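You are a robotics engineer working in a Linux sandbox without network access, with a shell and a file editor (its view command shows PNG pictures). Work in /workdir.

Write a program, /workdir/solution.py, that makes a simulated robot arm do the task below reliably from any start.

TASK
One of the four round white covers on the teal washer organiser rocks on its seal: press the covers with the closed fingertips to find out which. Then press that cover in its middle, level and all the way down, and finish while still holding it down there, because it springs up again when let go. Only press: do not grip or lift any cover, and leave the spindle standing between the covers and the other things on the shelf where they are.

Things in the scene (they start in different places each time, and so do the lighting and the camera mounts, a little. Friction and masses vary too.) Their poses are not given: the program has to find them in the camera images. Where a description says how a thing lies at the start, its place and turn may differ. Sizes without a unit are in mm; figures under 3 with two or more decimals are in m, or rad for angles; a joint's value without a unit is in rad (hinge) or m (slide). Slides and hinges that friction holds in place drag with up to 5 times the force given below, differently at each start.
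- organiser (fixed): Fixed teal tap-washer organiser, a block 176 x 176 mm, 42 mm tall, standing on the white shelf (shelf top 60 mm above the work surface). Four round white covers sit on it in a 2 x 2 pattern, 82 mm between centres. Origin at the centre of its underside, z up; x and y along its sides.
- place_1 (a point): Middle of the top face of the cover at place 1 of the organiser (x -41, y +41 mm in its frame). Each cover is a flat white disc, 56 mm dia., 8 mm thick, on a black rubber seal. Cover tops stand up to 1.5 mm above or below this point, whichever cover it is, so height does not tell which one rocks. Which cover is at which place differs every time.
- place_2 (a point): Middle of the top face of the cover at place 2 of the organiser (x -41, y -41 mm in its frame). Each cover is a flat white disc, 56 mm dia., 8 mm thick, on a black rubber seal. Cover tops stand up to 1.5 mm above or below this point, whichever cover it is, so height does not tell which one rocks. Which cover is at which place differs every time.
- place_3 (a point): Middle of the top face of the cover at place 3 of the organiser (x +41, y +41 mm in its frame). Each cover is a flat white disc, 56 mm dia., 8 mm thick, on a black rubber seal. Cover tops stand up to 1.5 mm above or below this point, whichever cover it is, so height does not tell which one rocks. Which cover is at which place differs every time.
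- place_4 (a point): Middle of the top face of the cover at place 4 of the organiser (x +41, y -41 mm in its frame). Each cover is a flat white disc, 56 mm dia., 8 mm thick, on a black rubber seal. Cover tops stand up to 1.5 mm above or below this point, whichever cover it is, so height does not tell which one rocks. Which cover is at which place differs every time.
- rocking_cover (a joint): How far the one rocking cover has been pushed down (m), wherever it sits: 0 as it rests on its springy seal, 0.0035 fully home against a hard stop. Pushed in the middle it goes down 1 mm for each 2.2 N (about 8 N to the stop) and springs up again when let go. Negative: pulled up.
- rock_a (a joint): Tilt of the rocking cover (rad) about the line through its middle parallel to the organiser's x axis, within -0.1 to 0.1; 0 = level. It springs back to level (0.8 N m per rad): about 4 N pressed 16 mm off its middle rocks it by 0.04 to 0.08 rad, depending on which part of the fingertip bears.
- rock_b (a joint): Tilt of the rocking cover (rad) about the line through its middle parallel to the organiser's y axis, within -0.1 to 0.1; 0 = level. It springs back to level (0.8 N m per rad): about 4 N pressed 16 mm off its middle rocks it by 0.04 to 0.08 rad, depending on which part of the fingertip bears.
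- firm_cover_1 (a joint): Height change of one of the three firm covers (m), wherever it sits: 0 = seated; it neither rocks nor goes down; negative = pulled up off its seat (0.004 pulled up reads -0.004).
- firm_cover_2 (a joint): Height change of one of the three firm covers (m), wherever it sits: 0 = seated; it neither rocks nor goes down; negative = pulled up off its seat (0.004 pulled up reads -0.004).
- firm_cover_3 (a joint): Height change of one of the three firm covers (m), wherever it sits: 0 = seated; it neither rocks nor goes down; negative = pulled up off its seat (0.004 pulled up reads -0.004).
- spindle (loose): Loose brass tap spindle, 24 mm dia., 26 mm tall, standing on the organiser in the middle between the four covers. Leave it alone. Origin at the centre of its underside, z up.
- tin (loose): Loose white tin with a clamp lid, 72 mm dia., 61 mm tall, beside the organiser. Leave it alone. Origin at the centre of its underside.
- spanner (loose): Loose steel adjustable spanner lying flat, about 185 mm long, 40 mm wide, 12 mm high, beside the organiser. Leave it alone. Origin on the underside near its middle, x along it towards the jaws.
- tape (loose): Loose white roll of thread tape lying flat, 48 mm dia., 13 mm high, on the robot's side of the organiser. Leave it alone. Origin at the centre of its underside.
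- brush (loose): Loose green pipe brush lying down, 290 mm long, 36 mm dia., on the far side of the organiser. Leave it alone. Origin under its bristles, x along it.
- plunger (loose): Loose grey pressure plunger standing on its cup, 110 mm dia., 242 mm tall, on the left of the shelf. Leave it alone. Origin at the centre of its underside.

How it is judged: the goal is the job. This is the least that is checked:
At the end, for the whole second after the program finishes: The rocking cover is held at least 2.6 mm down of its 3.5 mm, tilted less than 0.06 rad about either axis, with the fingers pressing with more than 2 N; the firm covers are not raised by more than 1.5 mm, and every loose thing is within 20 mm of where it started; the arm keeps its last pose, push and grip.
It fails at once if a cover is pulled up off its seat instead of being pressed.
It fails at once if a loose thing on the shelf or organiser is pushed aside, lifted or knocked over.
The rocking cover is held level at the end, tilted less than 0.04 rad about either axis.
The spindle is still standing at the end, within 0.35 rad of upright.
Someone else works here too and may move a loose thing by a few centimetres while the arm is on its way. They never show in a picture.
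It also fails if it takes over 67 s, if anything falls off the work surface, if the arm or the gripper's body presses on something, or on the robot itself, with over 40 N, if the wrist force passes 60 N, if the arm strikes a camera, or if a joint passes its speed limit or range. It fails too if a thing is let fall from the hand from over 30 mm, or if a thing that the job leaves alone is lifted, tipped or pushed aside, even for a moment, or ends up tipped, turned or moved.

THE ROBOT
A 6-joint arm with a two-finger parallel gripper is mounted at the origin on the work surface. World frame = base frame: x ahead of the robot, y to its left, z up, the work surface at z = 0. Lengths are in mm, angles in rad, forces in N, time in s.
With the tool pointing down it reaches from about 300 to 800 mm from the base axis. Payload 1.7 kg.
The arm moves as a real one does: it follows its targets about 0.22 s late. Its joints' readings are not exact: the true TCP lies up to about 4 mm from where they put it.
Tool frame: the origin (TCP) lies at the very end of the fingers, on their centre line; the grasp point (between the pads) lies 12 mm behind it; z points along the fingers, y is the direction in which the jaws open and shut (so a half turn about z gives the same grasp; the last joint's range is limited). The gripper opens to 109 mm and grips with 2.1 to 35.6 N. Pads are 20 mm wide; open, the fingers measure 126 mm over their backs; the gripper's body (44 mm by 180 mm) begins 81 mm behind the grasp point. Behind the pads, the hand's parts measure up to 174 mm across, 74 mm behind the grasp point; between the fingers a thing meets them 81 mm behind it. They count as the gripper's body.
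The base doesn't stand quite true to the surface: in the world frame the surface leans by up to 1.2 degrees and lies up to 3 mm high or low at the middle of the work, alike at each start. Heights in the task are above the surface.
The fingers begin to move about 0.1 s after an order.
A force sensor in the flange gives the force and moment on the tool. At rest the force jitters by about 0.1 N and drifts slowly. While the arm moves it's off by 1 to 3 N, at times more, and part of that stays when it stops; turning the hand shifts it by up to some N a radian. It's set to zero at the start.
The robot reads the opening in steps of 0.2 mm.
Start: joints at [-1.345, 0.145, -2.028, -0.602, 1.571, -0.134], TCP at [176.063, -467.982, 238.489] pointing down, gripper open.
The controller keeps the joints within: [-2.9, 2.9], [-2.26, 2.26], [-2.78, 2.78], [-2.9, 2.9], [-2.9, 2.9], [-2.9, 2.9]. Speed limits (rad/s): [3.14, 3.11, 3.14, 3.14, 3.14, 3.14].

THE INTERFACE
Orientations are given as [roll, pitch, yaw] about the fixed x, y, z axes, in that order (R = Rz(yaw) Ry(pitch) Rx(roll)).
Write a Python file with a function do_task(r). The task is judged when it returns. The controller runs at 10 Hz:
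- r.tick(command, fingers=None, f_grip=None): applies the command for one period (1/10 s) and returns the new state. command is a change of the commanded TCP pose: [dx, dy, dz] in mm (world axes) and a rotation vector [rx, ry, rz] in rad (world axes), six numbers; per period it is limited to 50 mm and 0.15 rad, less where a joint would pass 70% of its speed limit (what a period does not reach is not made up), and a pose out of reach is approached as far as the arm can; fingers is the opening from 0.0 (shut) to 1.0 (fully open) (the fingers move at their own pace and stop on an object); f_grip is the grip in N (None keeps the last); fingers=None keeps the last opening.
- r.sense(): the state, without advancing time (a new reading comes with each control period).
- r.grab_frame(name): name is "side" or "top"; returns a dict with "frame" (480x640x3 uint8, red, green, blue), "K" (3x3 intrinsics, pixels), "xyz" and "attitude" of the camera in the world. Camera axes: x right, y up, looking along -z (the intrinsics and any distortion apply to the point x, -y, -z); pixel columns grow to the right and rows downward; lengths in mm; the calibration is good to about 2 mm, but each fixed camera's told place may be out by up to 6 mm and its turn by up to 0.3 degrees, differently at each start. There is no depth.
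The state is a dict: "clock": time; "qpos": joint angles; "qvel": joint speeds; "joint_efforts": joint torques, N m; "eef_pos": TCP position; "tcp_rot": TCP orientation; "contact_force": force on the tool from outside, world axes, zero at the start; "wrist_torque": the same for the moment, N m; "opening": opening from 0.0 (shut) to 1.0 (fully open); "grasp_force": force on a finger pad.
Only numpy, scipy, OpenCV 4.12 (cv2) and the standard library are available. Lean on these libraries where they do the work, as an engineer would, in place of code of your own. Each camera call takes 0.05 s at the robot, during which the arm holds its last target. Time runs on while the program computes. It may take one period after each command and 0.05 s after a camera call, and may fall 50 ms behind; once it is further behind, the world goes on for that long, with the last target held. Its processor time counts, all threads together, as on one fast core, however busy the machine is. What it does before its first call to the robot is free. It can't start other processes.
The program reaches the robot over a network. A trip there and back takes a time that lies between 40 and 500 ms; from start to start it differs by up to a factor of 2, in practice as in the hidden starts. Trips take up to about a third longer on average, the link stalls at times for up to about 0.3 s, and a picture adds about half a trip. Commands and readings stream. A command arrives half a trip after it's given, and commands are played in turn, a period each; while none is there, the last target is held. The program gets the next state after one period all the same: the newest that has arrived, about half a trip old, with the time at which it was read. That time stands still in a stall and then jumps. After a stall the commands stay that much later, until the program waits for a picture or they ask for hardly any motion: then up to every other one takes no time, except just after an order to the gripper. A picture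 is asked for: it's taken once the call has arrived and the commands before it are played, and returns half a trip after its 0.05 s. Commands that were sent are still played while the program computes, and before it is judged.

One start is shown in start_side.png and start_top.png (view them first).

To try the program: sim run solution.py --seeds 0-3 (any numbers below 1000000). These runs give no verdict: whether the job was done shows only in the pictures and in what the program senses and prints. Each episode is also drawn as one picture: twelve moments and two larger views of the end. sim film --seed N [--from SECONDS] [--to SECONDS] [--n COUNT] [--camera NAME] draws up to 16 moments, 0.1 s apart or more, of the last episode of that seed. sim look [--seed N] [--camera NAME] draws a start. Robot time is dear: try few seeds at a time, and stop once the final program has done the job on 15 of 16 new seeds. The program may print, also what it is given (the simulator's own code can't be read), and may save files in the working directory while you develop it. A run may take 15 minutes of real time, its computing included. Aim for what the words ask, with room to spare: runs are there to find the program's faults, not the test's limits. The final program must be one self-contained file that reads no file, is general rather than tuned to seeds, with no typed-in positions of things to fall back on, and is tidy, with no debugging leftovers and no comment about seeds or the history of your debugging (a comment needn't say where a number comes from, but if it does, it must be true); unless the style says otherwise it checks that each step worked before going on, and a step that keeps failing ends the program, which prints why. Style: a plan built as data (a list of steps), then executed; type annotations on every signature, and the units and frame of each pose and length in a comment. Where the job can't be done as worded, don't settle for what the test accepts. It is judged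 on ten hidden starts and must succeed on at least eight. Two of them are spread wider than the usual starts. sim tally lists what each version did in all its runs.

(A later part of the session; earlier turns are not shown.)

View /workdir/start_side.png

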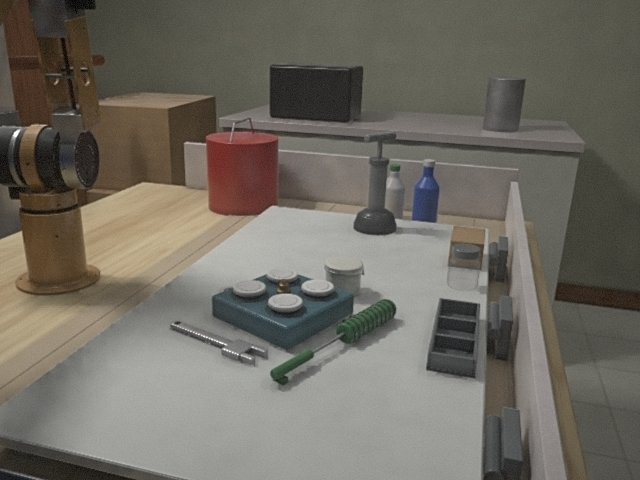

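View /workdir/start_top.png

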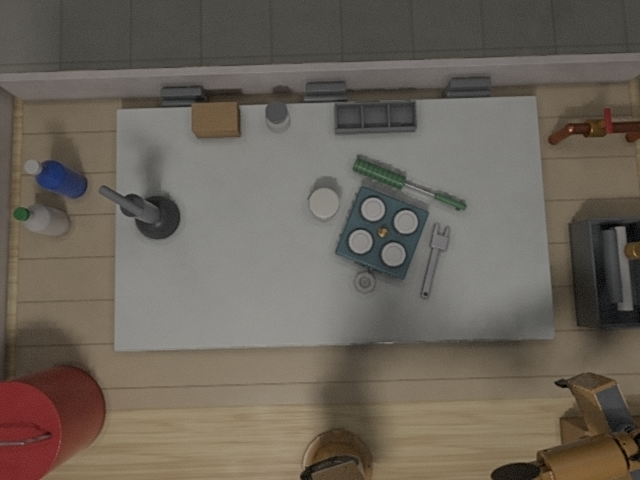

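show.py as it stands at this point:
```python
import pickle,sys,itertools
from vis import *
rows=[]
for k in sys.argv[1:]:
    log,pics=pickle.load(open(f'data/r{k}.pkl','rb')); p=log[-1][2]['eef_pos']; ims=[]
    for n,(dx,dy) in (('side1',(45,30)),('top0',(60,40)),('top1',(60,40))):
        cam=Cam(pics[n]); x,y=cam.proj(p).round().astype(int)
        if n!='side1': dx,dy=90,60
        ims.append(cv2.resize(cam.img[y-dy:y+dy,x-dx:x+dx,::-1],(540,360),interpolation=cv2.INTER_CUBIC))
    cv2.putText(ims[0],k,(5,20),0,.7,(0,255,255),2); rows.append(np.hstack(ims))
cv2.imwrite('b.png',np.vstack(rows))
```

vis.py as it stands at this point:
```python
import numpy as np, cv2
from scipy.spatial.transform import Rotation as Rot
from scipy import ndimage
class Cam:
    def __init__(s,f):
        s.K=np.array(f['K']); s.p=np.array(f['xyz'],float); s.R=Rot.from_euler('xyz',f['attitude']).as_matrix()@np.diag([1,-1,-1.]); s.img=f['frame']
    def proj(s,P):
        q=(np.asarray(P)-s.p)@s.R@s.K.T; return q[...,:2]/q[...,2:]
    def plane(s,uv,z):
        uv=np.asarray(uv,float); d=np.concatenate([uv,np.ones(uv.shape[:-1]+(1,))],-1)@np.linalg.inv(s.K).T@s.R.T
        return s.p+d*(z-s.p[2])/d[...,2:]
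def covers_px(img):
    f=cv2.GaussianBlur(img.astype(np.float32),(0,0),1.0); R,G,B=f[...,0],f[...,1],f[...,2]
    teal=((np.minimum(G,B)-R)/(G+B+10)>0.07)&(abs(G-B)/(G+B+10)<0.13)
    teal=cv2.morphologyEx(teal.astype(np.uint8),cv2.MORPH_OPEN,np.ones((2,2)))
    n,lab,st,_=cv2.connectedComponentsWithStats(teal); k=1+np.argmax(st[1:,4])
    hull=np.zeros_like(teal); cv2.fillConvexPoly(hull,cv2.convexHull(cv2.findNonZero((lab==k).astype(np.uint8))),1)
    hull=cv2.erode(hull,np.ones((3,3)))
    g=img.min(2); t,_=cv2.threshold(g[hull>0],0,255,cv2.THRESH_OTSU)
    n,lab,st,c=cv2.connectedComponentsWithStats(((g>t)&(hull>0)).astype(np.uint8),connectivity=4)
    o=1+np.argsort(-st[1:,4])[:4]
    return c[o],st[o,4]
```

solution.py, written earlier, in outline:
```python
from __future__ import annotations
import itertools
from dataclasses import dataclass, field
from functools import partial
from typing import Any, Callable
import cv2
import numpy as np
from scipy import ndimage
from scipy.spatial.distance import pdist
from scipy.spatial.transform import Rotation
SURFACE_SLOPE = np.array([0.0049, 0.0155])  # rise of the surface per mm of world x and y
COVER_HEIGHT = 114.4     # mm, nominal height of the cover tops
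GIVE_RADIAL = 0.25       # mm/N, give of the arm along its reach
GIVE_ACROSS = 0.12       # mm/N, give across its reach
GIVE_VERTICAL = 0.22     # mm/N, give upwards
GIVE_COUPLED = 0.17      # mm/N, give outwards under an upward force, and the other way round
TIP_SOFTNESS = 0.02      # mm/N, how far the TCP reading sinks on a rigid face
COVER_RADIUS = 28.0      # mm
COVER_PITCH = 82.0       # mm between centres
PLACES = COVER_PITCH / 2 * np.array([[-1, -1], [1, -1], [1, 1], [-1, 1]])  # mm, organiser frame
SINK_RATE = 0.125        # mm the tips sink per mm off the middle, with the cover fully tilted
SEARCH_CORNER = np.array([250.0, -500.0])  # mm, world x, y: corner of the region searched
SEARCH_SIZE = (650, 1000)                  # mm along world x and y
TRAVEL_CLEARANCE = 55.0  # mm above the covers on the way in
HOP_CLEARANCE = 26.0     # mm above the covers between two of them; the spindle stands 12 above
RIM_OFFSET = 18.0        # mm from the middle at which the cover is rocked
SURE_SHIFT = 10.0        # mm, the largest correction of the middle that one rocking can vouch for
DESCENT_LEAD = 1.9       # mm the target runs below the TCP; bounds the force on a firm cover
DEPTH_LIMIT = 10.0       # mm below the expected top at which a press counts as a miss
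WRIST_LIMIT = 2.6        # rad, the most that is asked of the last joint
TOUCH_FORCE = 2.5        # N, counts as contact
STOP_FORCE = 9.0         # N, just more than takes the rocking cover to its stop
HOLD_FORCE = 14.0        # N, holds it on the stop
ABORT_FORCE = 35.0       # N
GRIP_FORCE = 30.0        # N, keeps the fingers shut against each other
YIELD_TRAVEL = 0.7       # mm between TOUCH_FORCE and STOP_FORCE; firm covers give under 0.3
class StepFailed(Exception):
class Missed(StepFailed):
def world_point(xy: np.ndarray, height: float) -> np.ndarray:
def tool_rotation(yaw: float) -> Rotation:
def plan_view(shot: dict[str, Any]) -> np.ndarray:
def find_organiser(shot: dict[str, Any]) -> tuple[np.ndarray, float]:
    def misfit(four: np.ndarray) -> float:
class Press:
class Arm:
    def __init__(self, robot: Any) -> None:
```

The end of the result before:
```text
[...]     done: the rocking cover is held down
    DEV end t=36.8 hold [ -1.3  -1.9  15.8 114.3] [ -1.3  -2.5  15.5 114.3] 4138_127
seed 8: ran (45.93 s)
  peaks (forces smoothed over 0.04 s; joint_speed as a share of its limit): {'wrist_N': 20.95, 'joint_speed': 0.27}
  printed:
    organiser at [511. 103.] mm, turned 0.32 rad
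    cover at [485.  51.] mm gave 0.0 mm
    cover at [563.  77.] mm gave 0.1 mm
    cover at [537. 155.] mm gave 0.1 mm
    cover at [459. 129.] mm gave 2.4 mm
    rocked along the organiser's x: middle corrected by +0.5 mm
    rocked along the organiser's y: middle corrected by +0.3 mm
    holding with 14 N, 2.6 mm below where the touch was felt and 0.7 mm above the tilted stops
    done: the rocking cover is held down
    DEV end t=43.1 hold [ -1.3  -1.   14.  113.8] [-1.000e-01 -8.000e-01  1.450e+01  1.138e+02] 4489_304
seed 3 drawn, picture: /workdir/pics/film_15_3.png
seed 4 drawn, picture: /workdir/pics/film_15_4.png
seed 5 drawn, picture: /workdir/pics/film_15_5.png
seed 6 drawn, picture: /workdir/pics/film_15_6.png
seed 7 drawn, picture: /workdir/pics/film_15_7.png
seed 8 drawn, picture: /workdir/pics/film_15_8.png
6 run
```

```bash
cd /workdir; python3 show.py 4541_78 4138_127 4489_304 4413_219; cat > pr.py <<'E'
import pickle,itertools,numpy as np,sys
np.set_printoptions(precision=2,suppress=True,linewidth=200)
for k in sys.argv[1:]:
  log,_=pickle.load(open(f'data/r{k}.pkl','rb')); print(k)
  for n,g in itertools.groupby(log,key=lambda l:l[0]):
    g=list(g)
    if n=='hover': f0=np.mean([l[2]['contact_force'] for l in g],0); m0=np.mean([l[2]['wrist_torque'] for l in g],0)
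    if n=='press': hs=[(l[2]['eef_pos']@[-.0049,-.0155,1],l[2]['contact_force'][2]-f0[2]) for l in g]; t=[h for h,f in hs if f<1.2][-1]
    if n=='bear_down':
      s=g[-1][2]; print(' ',s['eef_pos'][:2],'touch %.2f h %.2f'%(t,s['eef_pos']@[-.0049,-.0155,1]),s['contact_force']-f0,(s['wrist_torque']-m0)*1000,len(g),s['opening'])
E
python3 pr.py 4541_78 4138_127 4489_304 4413_219 4180_87 4269_338 4345_116 4169_218 4283_387
```

View /workdir/b.png

```text
4541_78
  [ 578.22 -118.55] touch 114.49 h 108.69 [ 1.18  0.14 12.96] [ 69.88 -49.16 -23.23] 4 0.004771097628240486
  [ 542.17 -114.37] touch 113.22 h 108.62 [-6.63  1.78 13.93] [ 458.83 1058.13   58.26] 4 0.004771097628240486
  [562.48 -98.71] touch 113.41 h 108.70 [ 1.3  -1.98 13.21] [-283.53 -138.97    6.06] 3 0.004771097628240486
  [ 558.44 -134.45] touch 112.69 h 108.70 [ 1.03  0.81 12.97] [ 302.73 -262.29   -8.52] 4 0.004771097628240486
  [ 560.21 -116.47] touch 113.02 h 108.95 [-0.03  0.63 12.6 ] [169.68 -70.79  11.29] 14 0.004771097628240486
  [ 560.63 -116.65] touch 113.50 h 108.88 [-1.5   0.4  16.26] [221.77 369.6    1.04] 7 0.004771097628240486
4138_127
  [581.49 111.66] touch 113.53 h 109.09 [ 0.7  -0.55 13.73] [29.18 16.8  13.92] 3 0.004771097628240486
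  [550.02 130.36] touch 112.90 h 108.77 [-6.21  1.73 12.57] [ 246.63 1063.95   11.39] 3 0.004771097628240486
  [576.5  135.95] touch 113.28 h 108.96 [ 1.47  1.51 12.88] [ 258.35 -235.21    5.04] 5 0.004771097628240486
  [557.36 104.81] touch 113.54 h 108.86 [-5.84 -1.36 13.47] [-125.6  1040.84   35.33] 3 0.004771097628240486
  [567.35 120.66] touch 113.16 h 109.63 [-1.01  0.57 15.51] [ 69.34 185.97   7.78] 6 0.004771097628240486
4489_304
  [477.02 135.11] touch 113.88 h 108.97 [ 0.89 -0.   14.77] [108.37 -20.47 -11.65] 4 0.004771097628240486
  [442.27 123.69] touch 113.95 h 108.76 [-8.13 -1.32 17.27] [ -98.9  1343.52   46.15] 4 0.004771097628240486
  [454.58 146.65] touch 113.55 h 108.89 [-1.07  0.57 16.09] [109.53 126.58  -9.84] 4 0.004771097628240486
  [465.97 112.37] touch 113.32 h 108.82 [-1.03 -1.32 15.19] [ 55.79 142.55  -6.48] 4 0.004771097628240486
  [460.24 129.83] touch 113.13 h 109.57 [-1.57 -0.78 14.12] [-175.23  227.68    3.42] 53 0.004771097628240486
4413_219
  [571.55 -92.36] touch 114.00 h 109.01 [ 1.09  0.6  13.89] [89.26 25.49  9.24] 4 0.004771097628240486
  [535.08 -94.03] touch 113.68 h 109.09 [-6.37  0.89 15.14] [ 527.26 1114.68   38.76] 6 0.004771097628240486
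  [552.22 -75.25] touch 114.72 h 109.09 [ 0.77  2.05 14.16] [ 280.22 -137.82    5.8 ] 3 0.004771097628240486
  [ 554.04 -111.47] touch 113.18 h 109.08 [ 1.68 -1.98 13.48] [   2.53 -235.29   -7.15] 4 0.004771097628240486
  [552.7  -93.03] touch 113.30 h 110.03 [-0.88  0.98 12.97] [162.65  -8.71 -12.63] 14 0.004771097628240486
4180_87
  [566.95 114.21] touch 115.25 h 110.96 [ 2.01  0.13 12.72] [ 158.45 -367.09  -17.73] 4 0.004771097628240486
  [533.62 129.45] touch 116.40 h 109.26 [-7.39  2.29 17.04] [ 312.97 1390.95   15.09] 4 0.004771097628240486
  [563.95 135.73] touch 114.99 h 110.17 [ 1.38  1.05 13.24] [ 410.23 -304.3    15.42] 6 0.004771097628240486
  [548.61 102.44] touch 115.11 h 110.00 [-6.53 -1.8  13.76] [-155.97 1202.01   60.29] 4 0.004771097628240486
  [556.55 119.64] touch 114.92 h 111.48 [-0.09  0.66 15.43] [79.36 70.32 12.8 ] 7 0.004771097628240486
4269_338
  [512.27 125.15] touch 115.87 h 109.60 [ 1.91  1.07 12.49] [ 201.61 -479.27   -1.19] 5 0.004771097628240486
  [475.26 123.63] touch 114.02 h 109.00 [-6.32  1.41 15.84] [ 223.42 1119.76   43.71] 8 0.004771097628240486
  [495.42 142.55] touch 114.02 h 109.01 [ 0.81  2.54 15.  ] [497.09 -94.34 -12.75] 4 0.004771097628240486
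  [496.72 106.13] touch 114.38 h 109.71 [-4.59 -2.11 14.63] [-168.52  881.06   26.9 ] 4 0.004771097628240486
  [496.64 121.72] touch 115.28 h 110.76 [-1.84  0.31 15.88] [109.16  93.89  48.57] 6 0.004771097628240486
4345_116
  [568.24 -58.69] touch 115.08 h 109.67 [-1.45  0.16 14.8 ] [189.53 439.57   2.95] 4 0.004771097628240486
  [536.51 -40.16] touch 114.93 h 109.75 [-5.74  4.85 14.43] [ 826.2  1131.64    5.53] 4 0.004771097628240486
  [561.49 -33.61] touch 114.84 h 109.17 [-0.97  3.97 14.46] [634.65 237.55 -13.09] 4 0.004771097628240486
  [542.73 -65.07] touch 115.04 h 110.56 [-6.49 -0.73 15.94] [ 164.92 1158.34   51.14] 4 0.004771097628240486
  [548.47 -55.54] touch 114.92 h 111.27 [-1.3   0.47 14.15] [196.94 252.23  14.24] 12 0.004771097628240486
4169_218
  [624.2  232.31] touch 114.54 h 109.17 [ 0.74  1.72 12.22] [410.24 -35.59   3.03] 16 0.004771097628240486
  [588.58 222.94] touch 114.73 h 108.11 [-6.71  1.94 12.74] [ 515.48 1124.49   12.71] 7 0.004771097628240486
  [606.73 246.39] touch 114.07 h 108.07 [ 0.09  3.25 12.5 ] [ 466.46 -213.53   -5.35] 4 0.004771097628240486
  [615.93 211.29] touch 114.82 h 110.91 [-5.56 -2.32 13.61] [-249.64 1074.11   25.14] 3 0.004771097628240486
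  [610.44 232.91] touch 114.19 h 109.78 [-1.27  3.02 12.24] [531.85 115.78  -8.18] 5 0.004771097628240486
  [619.66 197.54] touch 114.29 h 109.50 [-3.46 -2.38 12.5 ] [-281.18  620.45   23.2 ] 5 0.004771097628240486
  [614.78 216.45] touch 116.10 h 110.93 [-2.    0.26 13.82] [ 50.84 365.81  -2.63] 6 0.004771097628240486
4283_387
  [633.55 -32.04] touch 112.57 h 108.33 [ 0.08  1.39 12.96] [354.75 158.4   -3.39] 4 0.004771097628240486
  [597.07 -29.78] touch 114.11 h 109.78 [-6.49  1.57 13.02] [ 428.89 1094.26   36.37] 6 0.004771097628240486
  [609.28 -12.27] touch 113.39 h 108.51 [-2.78  3.71 13.44] [615.19 570.24 -12.65] 3 0.004771097628240486
  [606.95 -48.82] touch 114.08 h 109.66 [-3.07  0.93 13.72] [232.27 708.18  27.46] 5 0.004771097628240486
  [607.67 -36.24] touch 114.39 h 110.40 [-1.78  1.04 15.4 ] [194.8  281.16   3.74] 18 0.004771097628240486
```

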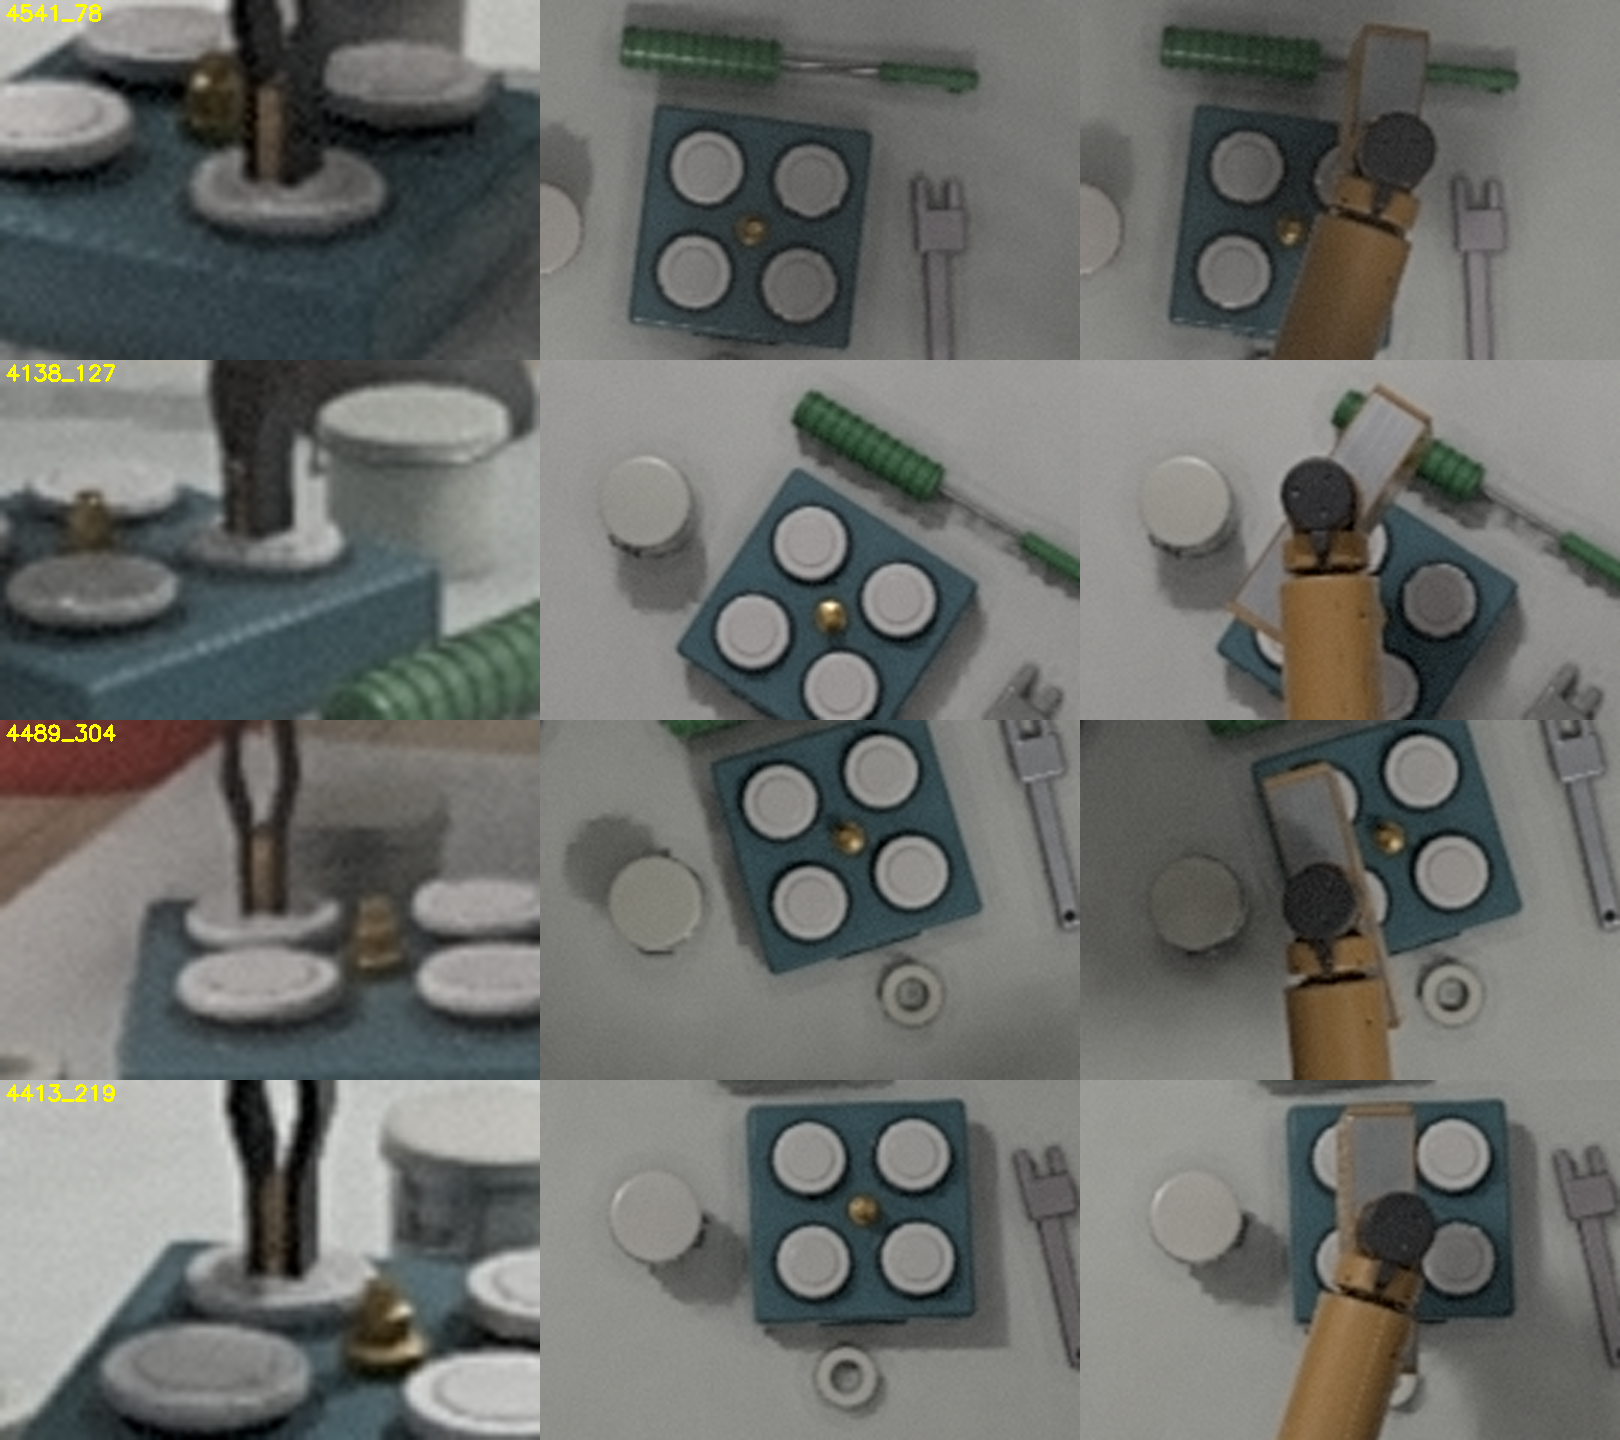

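```bash
cd /workdir; cat > ev.py <<'E'
import pickle,itertools,numpy as np,sys,glob
from vis import Cam,cv2,Rot
import solution as S
np.set_printoptions(precision=1,suppress=True,linewidth=200)
ims=[]
for k in '4345_116 4169_218 4283_387 4180_87 4269_338 4413_219 4541_78 4138_127 4489_304'.split():
  log,pics=pickle.load(open(f'data/r{k}.pkl','rb'))
  c,turn=S.find_organiser(pics['top0']); A=Rot.from_euler('z',turn).as_matrix()[:2,:2].T; C=c+S.PLACES@A
  P=[]
  for n,g in itertools.groupby(log,key=lambda l:l[0]):
    g=list(g)
    if n=='hover': f0=np.mean([l[2]['contact_force'] for l in g],0)
    if n=='press':
      H=np.array([[l[2]['eef_pos']@[-.0049,-.0155,1],l[2]['contact_force'][2]-f0[2]] for l in g]); m=(H[:,1]>1.8)&(H[:,1]<6.5)
      h4=np.mean(H[m,0]+0.65*(H[m,1]-4)) if m.any() else 0
    if n=='bear_down': s=g[-1][2]; P.append([*s['eef_pos'][:2],h4,s['eef_pos']@[-.0049,-.0155,1]])
  P=np.array(P); cov=C[np.argmin(np.linalg.norm(C-P[-1,:2],axis=1))]
  e1=np.array([P[0,2]-P[1,2],P[2,2]-P[3,2]])/0.25; e2=np.array([P[0,3]-P[1,3],P[2,3]-P[3,3]])/0.24
  print(k,'level %.1f'%P[-1,3],'spring',e1@A,'stop',e2@A,'final',P[-1,:2]-cov)
  cam=Cam(pics['top1']); s=log[-1][2]; R=Rot.from_euler('xyz',s['tcp_rot']).as_matrix()
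  u=cam.proj(s['eef_pos']-R[:,2]*270); x,y=u.round().astype(int)
  im=cv2.resize(cam.img[y-30:y+30,x-30:x+30,::-1],None,fx=8,fy=8,interpolation=cv2.INTER_CUBIC)
  cv2.circle(im,tuple(((u-[x-30,y-30]+.5)*8).astype(int)),3,(0,0,255),-1); ims.append(im)
cv2.imwrite('b.png',np.vstack([np.hstack(ims[i:i+3]) for i in (0,3,6)]))
cam=Cam(pics['side1']); u=cam.proj(s['eef_pos']-R[:,2]*150);x,y=u.round().astype(int)
im=cv2.resize(cam.img[y-90:y+90,x-90:x+90,::-1],None,fx=5,fy=5,interpolation=cv2.INTER_CUBIC)
for h in range(0,320,20):
  q=tuple(((cam.proj(s['eef_pos']-R[:,2]*h)-[x-90,y-90]+.5)*5).astype(int)); cv2.circle(im,q,3,(0,0,255),-1); cv2.putText(im,str(h),(q[0]+9,q[1]),0,.5,(0,255,255))
cv2.imwrite('a.png',im)
E
python3 ev.py
```

View /workdir/b.png

View /workdir/a.png

```text
4345_116 level 111.3 spring [-4.5 -5. ] stop [-3.2 -4.9] final [-3.4 -5.9]
4169_218 level 110.9 spring [ 5.7 -6.6] stop [  7.3 -10.3] final [  8.7 -10.7]
4283_387 level 110.4 spring [-7.  -4.3] stop [-6.3 -4.4] final [-7.2 -5.2]
4180_87 level 111.5 spring [ 4.5 -1.5] stop [ 6.7 -2.3] final [ 6.7 -2.2]
4269_338 level 110.8 spring [ 3.4 -2.7] stop [ 2.6 -2.8] final [ 3.3 -2.6]
4413_219 level 110.0 spring [0.7 1.2] stop [-0.3  0. ] final [-0.3  0. ]
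4541_78 level 108.9 spring [2.8 0.5] stop [ 0.3 -0. ] final [ 0.8 -0.3]
4138_127 level 109.6 spring [ 2.2 -3.3] stop [ 1.4 -0.3] final [ 2.1 -0.4]
4489_304 level 109.6 spring [-0.1 -0.1] stop [0.7 0.5] final [1.1 0.6]
```

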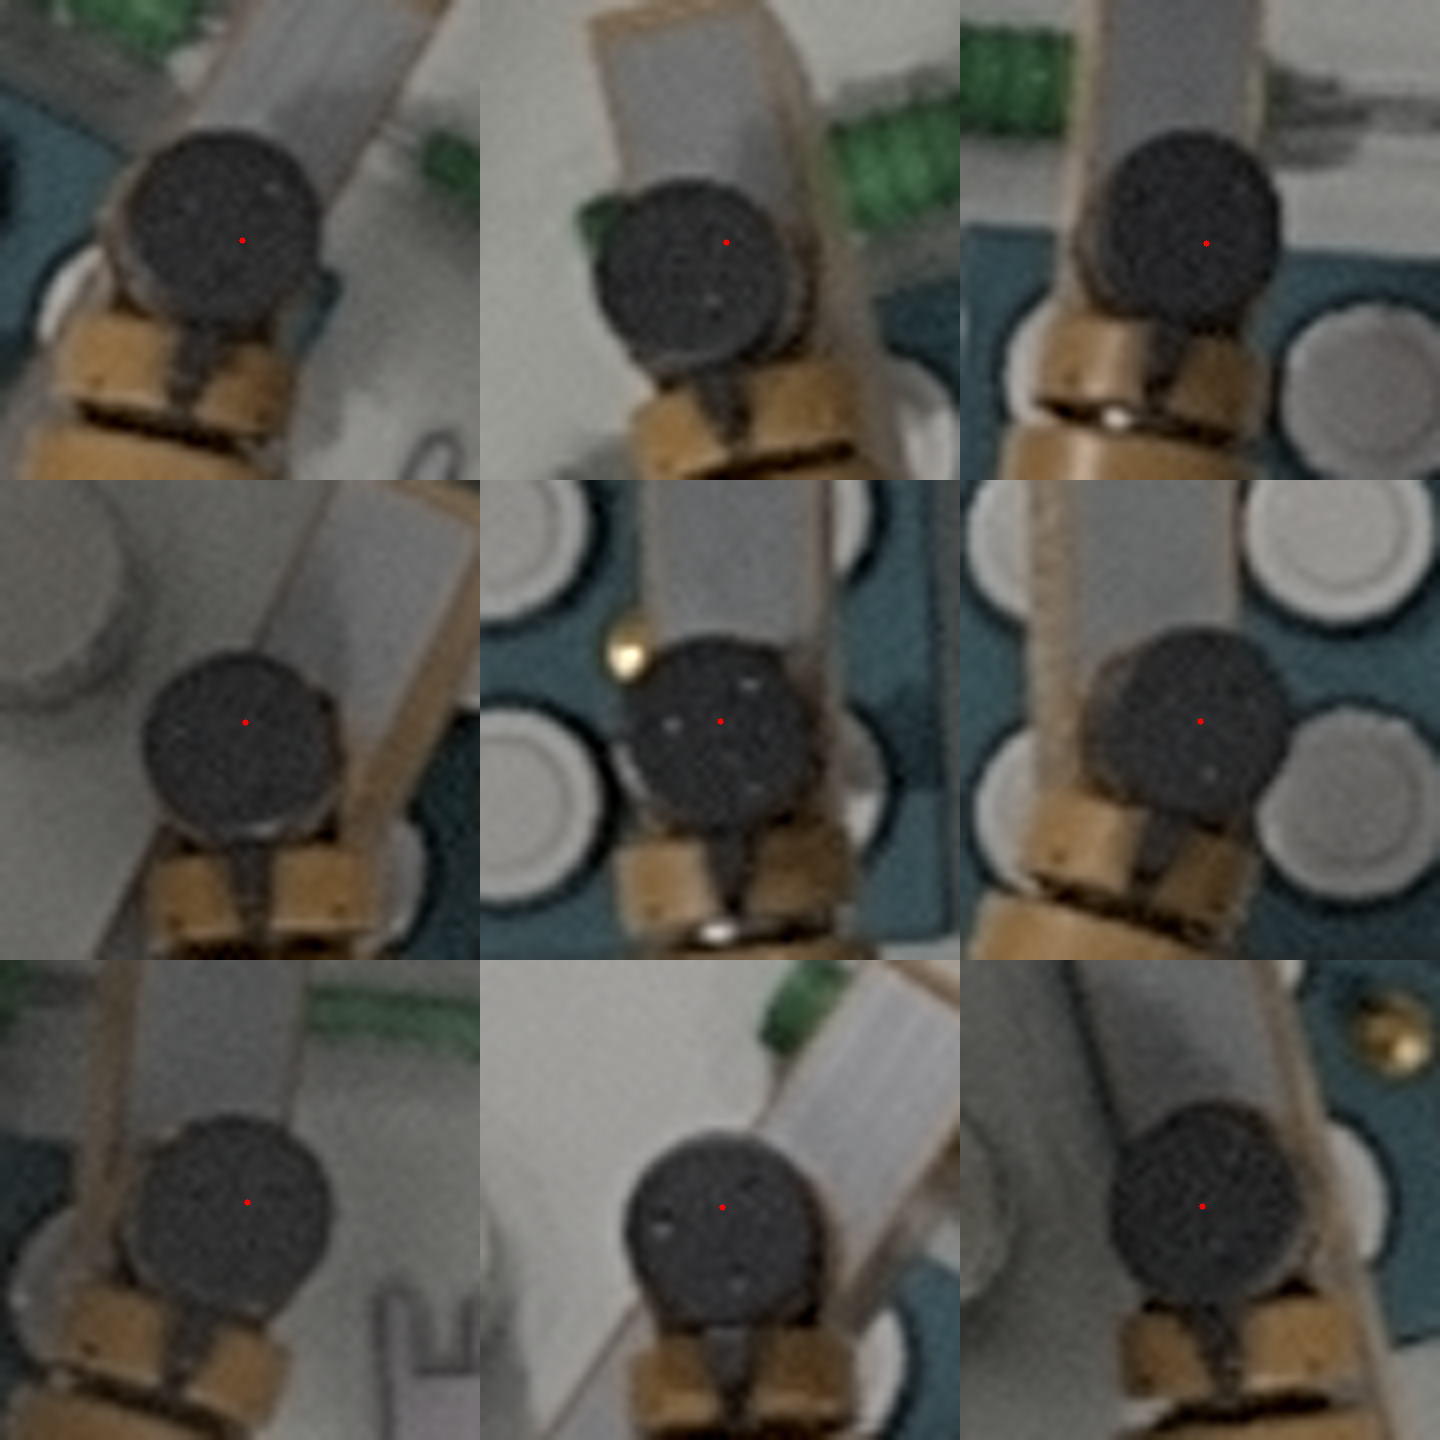

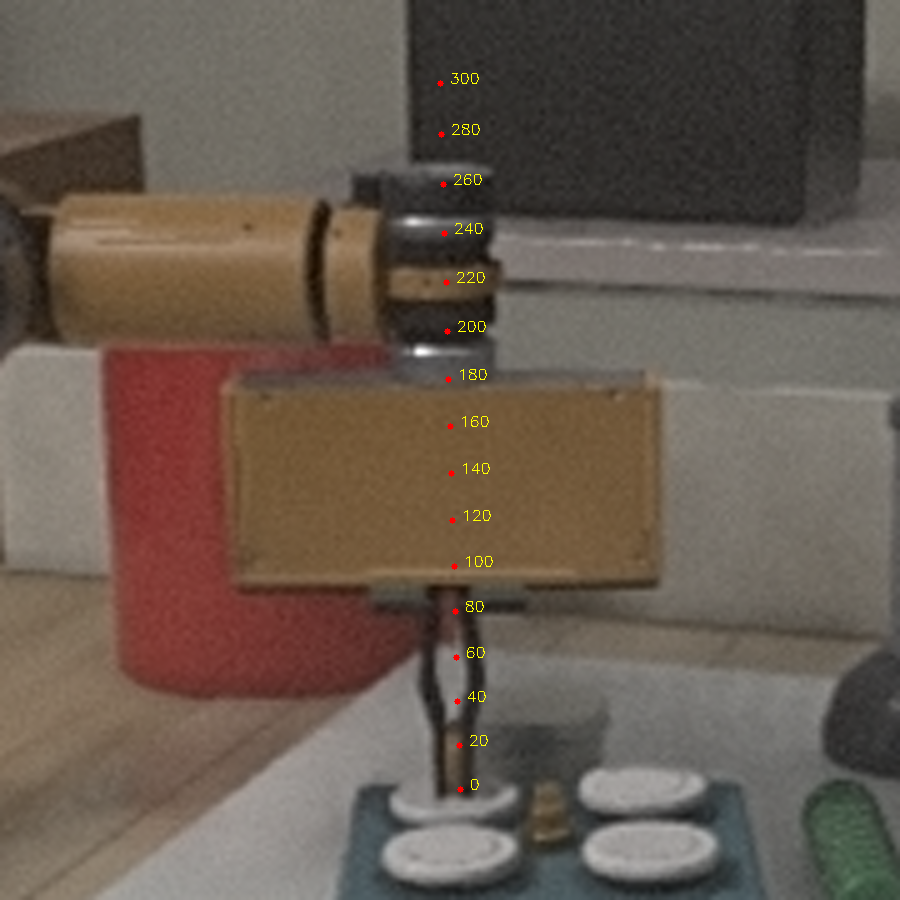

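```bash
cd /workdir; cat > ev2.py <<'E'
import pickle,numpy as np,sys
from vis import Cam,cv2,Rot
import solution as S
np.set_printoptions(precision=1,suppress=True,linewidth=200)
def cap(shot,s,back=268,rad=22.):
  P=s['eef_pos']-Rot.from_euler('xyz',s['tcp_rot']).as_matrix()[:,2]*back
  cam=Cam(shot); px=.5; n=100; o=P-[n*px,n*px,0]
  H=cam.K@cam.R.T@np.column_stack([[px,0,0],[0,px,0],o-cam.p])
  v=cv2.warpPerspective(shot['frame'].astype(np.float32),H,(2*n+1,2*n+1),flags=cv2.INTER_CUBIC|cv2.WARP_INVERSE_MAP).mean(2)
  v=cv2.GaussianBlur(np.log(np.maximum(v,0)+10),(0,0),1.5)
  g=np.dstack(np.gradient(v)); g/=np.linalg.norm(g,axis=2,keepdims=True)+0.03
  m=54; sp=np.dstack(np.mgrid[-m:m+1,-m:m+1])*px; r=np.linalg.norm(sp,axis=2,keepdims=True)
  w=np.exp(-.5*((r-rad)/.8)**2); T=sp/np.maximum(r,1)*w/w.sum()
  sc=cv2.matchTemplate(g.astype(np.float32),T.astype(np.float32),cv2.TM_CCORR)
  _,b,_,l=cv2.minMaxLoc(sc); s2=sc.copy(); cv2.circle(s2,l,10,-1,-1)
  return (np.array(l)+m-n)*px,b,s2.max()
for k in '4345_116 4169_218 4283_387 4180_87 4269_338 4413_219 4541_78 4138_127 4489_304'.split():
  log,pics=pickle.load(open(f'data/r{k}.pkl','rb'))
  print(k,*['| %s %.2f %.2f'%(-a,b,c) for a,b,c in [cap(pics['top1'],log[-1][2],rad=r) for r in (21,21.5,22,22.5,23)]])
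E
python3 ev2.py
```

```text
4345_116 | [-5. -3.] 0.44 0.27 | [-3.5 -3.5] 0.45 0.25 | [-2.5 -4. ] 0.46 0.24 | [-2.5 -3.5] 0.46 0.25 | [-2.  -3.5] 0.44 0.25
4169_218 | [  4.  -10.5] 0.48 0.30 | [  4. -11.] 0.43 0.31 | [ 8.5 -8. ] 0.44 0.39 | [ 8.5 -8.5] 0.52 0.36 | [ 8.5 -8.5] 0.56 0.34
4283_387 | [-6. -2.] 0.41 0.31 | [-3.5 -3.5] 0.45 0.28 | [-3.5 -3.5] 0.51 0.29 | [-3.  -3.5] 0.54 0.30 | [-3.  -3.5] 0.53 0.32
4180_87 | [ 3.5 -4. ] 0.41 0.31 | [ 4.  -1.5] 0.41 0.25 | [ 4.5 -1. ] 0.43 0.23 | [ 5.  -0.5] 0.43 0.24 | [ 6.5 -1. ] 0.42 0.29
4269_338 | [-0.  -0.5] 0.34 0.34 | [5.  2.5] 0.37 0.32 | [4.5 2.5] 0.41 0.33 | [4. 2.] 0.46 0.32 | [3.5 1.5] 0.50 0.32
4413_219 | [1.  0.5] 0.36 0.27 | [1.5 0.5] 0.42 0.25 | [ 1. -0.] 0.46 0.26 | [ 0.5 -0.5] 0.47 0.31 | [ 0.5 -1. ] 0.47 0.33
4541_78 | [-0.  -1.5] 0.46 0.22 | [ 0.5 -2. ] 0.45 0.24 | [ 1.5 -2.5] 0.44 0.25 | [ 3.  -2.5] 0.46 0.25 | [ 3.5 -2.5] 0.47 0.26
4138_127 | [6.  0.5] 0.38 0.29 | [6.  0.5] 0.49 0.29 | [6.  0.5] 0.55 0.30 | [6.  0.5] 0.57 0.35 | [6.  0.5] 0.57 0.39
4489_304 | [-1.5 -0.5] 0.51 0.32 | [-1.5 -0.5] 0.53 0.28 | [-1.5 -0.5] 0.50 0.31 | [-2.  -0.5] 0.44 0.33 | [-3.  -1.5] 0.38 0.33
```

```bash
cd /workdir; cat > ev3.py <<'E'
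import pickle,itertools,numpy as np
np.set_printoptions(precision=1,suppress=True,linewidth=200)
D={}
for k in '4345_116 4169_218 4283_387 4180_87 4269_338 4413_219 4541_78 4138_127 4489_304'.split():
  log,pics=pickle.load(open(f'data/r{k}.pkl','rb')); P=[]
  for n,g in itertools.groupby(log,key=lambda l:l[0]):
    g=list(g)
    if n=='hover': hv=[l[2]['contact_force'] for l in g]
    if n=='press':
      g=list({l[2]['clock']:l for l in g}.values())
      h=np.array([l[2]['eef_pos']@[-.0049,-.0155,1] for l in g]); F=np.array([l[2]['contact_force'] for l in g])
    if n=='bear_down': s=g[-1][2]; P.append((h,F,np.array(hv),s['eef_pos'][:2],s['eef_pos']@[-.0049,-.0155,1]))
  D[k]=P
for lo,hi,free,c in [(1.8,6.5,0,0),(1.8,6.5,1,0),(2,5.5,0,0),(2,5.5,1,0),(2.5,6,1,0),(3,7,1,0),(2.5,6,1,.05),(2.5,6,1,.1)]:
  out=[];tr=[]
  for i,(k,P) in enumerate(D.items()):
    top=P[-1][4]+3.8
    for a in range(0,len(P)-1,2):
      v=[]
      for j in (0,1):
        h,F,hv,xy,st=P[a+j]; u=xy-P[a+1-j][3]; u/=np.linalg.norm(u)
        f0=np.vstack([hv,F[h>top+.8]]).mean(0) if free else hv.mean(0)
        f=F-f0; m=(f[:,2]>lo)&(f[:,2]<hi); v.append(np.mean(h[m]+.65*(f[m,2]-4)-c*(f[m,:2]@u)))
      out.append((v[0]-v[1])/.25); tr.append((P[a][4]-P[a+1][4])/.25 if i<5 else np.nan)
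  out=np.array(out);tr=np.array(tr); m=~np.isnan(tr); g=out[m]@tr[m]/(tr[m]@tr[m])
  print(lo,hi,free,c,out,'gain %.2f rms %.2f'%(g,np.std(out[m]-g*tr[m])))
print(' '*12,tr)
for k in ('4541_78','4180_87'):
  for h,F,hv,xy,st in D[k]: f=F-hv.mean(0); print(np.interp([1.5,2,3,4,5,6,7,8],np.maximum.accumulate(f[:,2]),h),st.round(1), f[(f[:,2]>2)&(f[:,2]<6)].mean(0))
E
python3 ev3.py
```

```text
1.8 6.5 0 0 [-1.4 -6.5  3.8 -7.8  1.1 -6.7 -4.5  4.7  0.5  3.3 -2.9  0.7  1.2  2.8  0.8 -0.2  3.6 -1.7 -0.1 -0. ] gain 0.85 rms 1.09
1.8 6.5 1 0 [-0.9 -4.9  2.6 -8.   0.7 -7.2 -4.3  4.9  0.5  2.3 -2.8  0.1  0.1  1.5  1.   0.7  2.6 -1.2  0.2 -0.1] gain 0.81 rms 0.84
2 5.5 0 0 [-1.6 -6.6  4.  -7.6  1.3 -6.6 -4.2  5.1  0.3  2.6 -2.9  0.4  1.5  3.1  0.6 -0.   3.  -1.6 -0.6 -0.1] gain 0.85 rms 1.07
2 5.5 1 0 [-1.2 -4.8  2.  -7.9  0.9 -6.6 -4.2  5.3  0.3  1.4 -3.   0.   0.2  1.7  0.7  0.9  2.  -1.4 -0.2 -0.2] gain 0.79 rms 0.75
2.5 6 1 0 [-1.2 -5.4  3.2 -8.4  0.9 -7.5 -4.7  5.5  0.5  2.1 -3.1 -0.  -0.1  1.7  0.9  0.8  2.3 -1.  -0.1  0.1] gain 0.87 rms 0.88
3 7 1 0 [-0.5 -5.8  4.  -9.2  0.9 -7.1 -5.5  6.   0.5  2.9 -2.8  0.1  0.4  1.5  0.7  0.5  3.  -1.5  0.5  0.1] gain 0.94 rms 0.80
2.5 6 1 0.05 [-0.8 -5.5  3.5 -8.8  0.7 -6.8 -5.2  5.3  0.5  1.8 -3.1 -0.2  0.4  1.2  1.4  0.9  2.2 -1.2 -0.3  0.3] gain 0.88 rms 0.66
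2.5 6 1 0.1 [-0.5 -5.6  3.7 -9.3  0.4 -6.1 -5.7  5.   0.4  1.4 -3.2 -0.4  0.8  0.6  1.9  0.9  2.1 -1.5 -0.5  0.5] gain 0.89 rms 0.59
             [ -0.3  -5.6   4.2 -11.4   1.1  -5.8  -4.6   6.8   0.7   2.4  -2.8   nan   nan   nan   nan   nan   nan   nan   nan   nan]
[112.6 111.9 111.5 111.  110.2 110.  109.2 109. ] 108.7 [ 4.9 -0.2  4.5]
[111.8 111.4 110.7 110.2 109.6 109.3 109.1 109. ] 108.6 [-2.8  0.4  4.1]
[112.2 111.9 111.4 110.8 110.1 109.7 109.3 109.1] 108.7 [ 2.9 -0.7  4.1]
[112.1 111.6 111.2 110.9 110.1 109.5 109.3 109.1] 108.7 [ 2.6 -2.1  4.3]
[112.3 112.  111.5 111.1 110.6 109.9 109.4 109.2] 109.0 [-2.3  0.9  4.7]
[112.4 112.1 111.7 111.3 110.5 110.1 109.6 109.1] 108.9 [ 3.3 -0.4  4. ]
[114.5 114.3 113.9 113.6 113.2 112.5 112.  111.4] 111.0 [3.9 0.3 4.9]
[115.4 114.6 113.7 112.  111.4 111.  110.5 109.8] 109.3 [-1.8  2.   4.1]
[114.6 114.3 113.2 112.9 112.3 111.4 111.  110.7] 110.2 [4.  1.1 4.1]
[114.2 113.9 113.3 112.7 112.1 111.2 110.6 110.4] 110.0 [-2.9 -2.2  4.8]
[114.8 114.5 114.1 113.7 113.4 112.9 112.4 112. ] 111.5 [3.2 1.3 4.6]
```

```bash
cd /workdir; python3 - <<'E'
import pickle,numpy as np
np.set_printoptions(precision=2,suppress=True,linewidth=200)
log,_=pickle.load(open('data/r4489_304.pkl','rb'))
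f0=np.mean([l[2]['contact_force'] for l in log if l[0]=='hover'][-3:],0)
for n,c,s in log[-56::2]: print(n,'%.2f'%s['clock'],c[:3],s['eef_pos'],s['contact_force']-f0)
E
```

```text
press 37.62 [-0.02 -0.01 -0.33] [460.11 129.78 114.31] [4.45 0.78 7.43]
press 37.82 [-0.01 -0.   -0.29] [460.16 129.78 113.89] [ 1.5   1.31 10.55]
bear_down 38.02 [-0.01  0.01 -0.02] [460.25 129.8  113.79] [-2.24  0.28 16.13]
bear_down 38.22 [-0.02  0.01  0.04] [460.3  129.8  113.75] [-3.71  0.26 18.09]
bear_down 38.42 [-0.02  0.01  0.04] [460.3  129.8  113.75] [-3.08  0.38 17.99]
bear_down 38.62 [-0.01  0.02  0.05] [460.29 129.81 113.75] [-3.18  0.01 18.19]
bear_down 38.82 [-0.01  0.01  0.05] [460.3  129.79 113.74] [-3.07  0.24 18.38]
bear_down 39.02 [-0.01  0.02  0.05] [460.28 129.8  113.73] [-3.25 -0.02 18.16]
bear_down 39.22 [-0.02  0.01  0.04] [460.29 129.78 113.74] [-3.3   0.27 18.12]
bear_down 39.42 [-0.    0.02  0.06] [460.29 129.8  113.74] [-3.35  0.15 18.06]
bear_down 39.61 [-0.    0.02  0.05] [460.3  129.8  113.74] [-2.94  0.35 18.09]
bear_down 39.80 [-0.    0.02  0.06] [460.28 129.78 113.72] [-3.29  0.22 18.19]
bear_down 40.01 [0. 0. 0.] [460.28 129.8  113.73] [-3.29  0.23 18.19]
bear_down 40.21 [-0.01  0.01  0.05] [460.29 129.81 113.76] [-3.15 -0.02 18.42]
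bear_down 40.42 [-0.01  0.01  0.05] [460.29 129.8  113.74] [-3.27  0.52 18.19]
bear_down 40.62 [-0.01  0.01  0.05] [460.29 129.81 113.74] [-3.22  0.03 18.26]
bear_down 40.82 [-0.01  0.01  0.05] [460.29 129.81 113.75] [-3.24  0.36 18.01]
bear_down 41.02 [-0.01  0.01  0.05] [460.27 129.8  113.72] [-3.02  0.44 18.14]
bear_down 41.22 [-0.    0.02  0.05] [460.29 129.82 113.76] [-2.98  0.05 18.23]
bear_down 41.42 [-0.02  0.01  0.04] [460.28 129.82 113.75] [-2.56 -0.7  17.68]
bear_down 41.61 [-0.    0.    0.05] [460.28 129.85 113.76] [-2.39 -0.97 17.51]
bear_down 41.82 [-0.   -0.    0.04] [460.28 129.84 113.76] [-2.48 -0.83 17.61]
bear_down 42.02 [-0.01 -0.    0.04] [460.25 129.83 113.74] [-2.27 -0.84 17.5 ]
bear_down 42.22 [0.   0.   0.05] [460.26 129.83 113.73] [-2.7 -1.  17.8]
bear_down 42.42 [0.   0.   0.05] [460.28 129.82 113.76] [-2.59 -0.97 17.84]
bear_down 42.61 [-0.01 -0.    0.04] [460.27 129.82 113.74] [-2.37 -0.97 17.83]
bear_down 42.82 [-0.   -0.    0.05] [460.27 129.82 113.74] [-2.33 -0.69 17.78]
bear_down 43.02 [-0.01 -0.    0.04] [460.26 129.82 113.84] [-1.85 -0.64 14.08]
```

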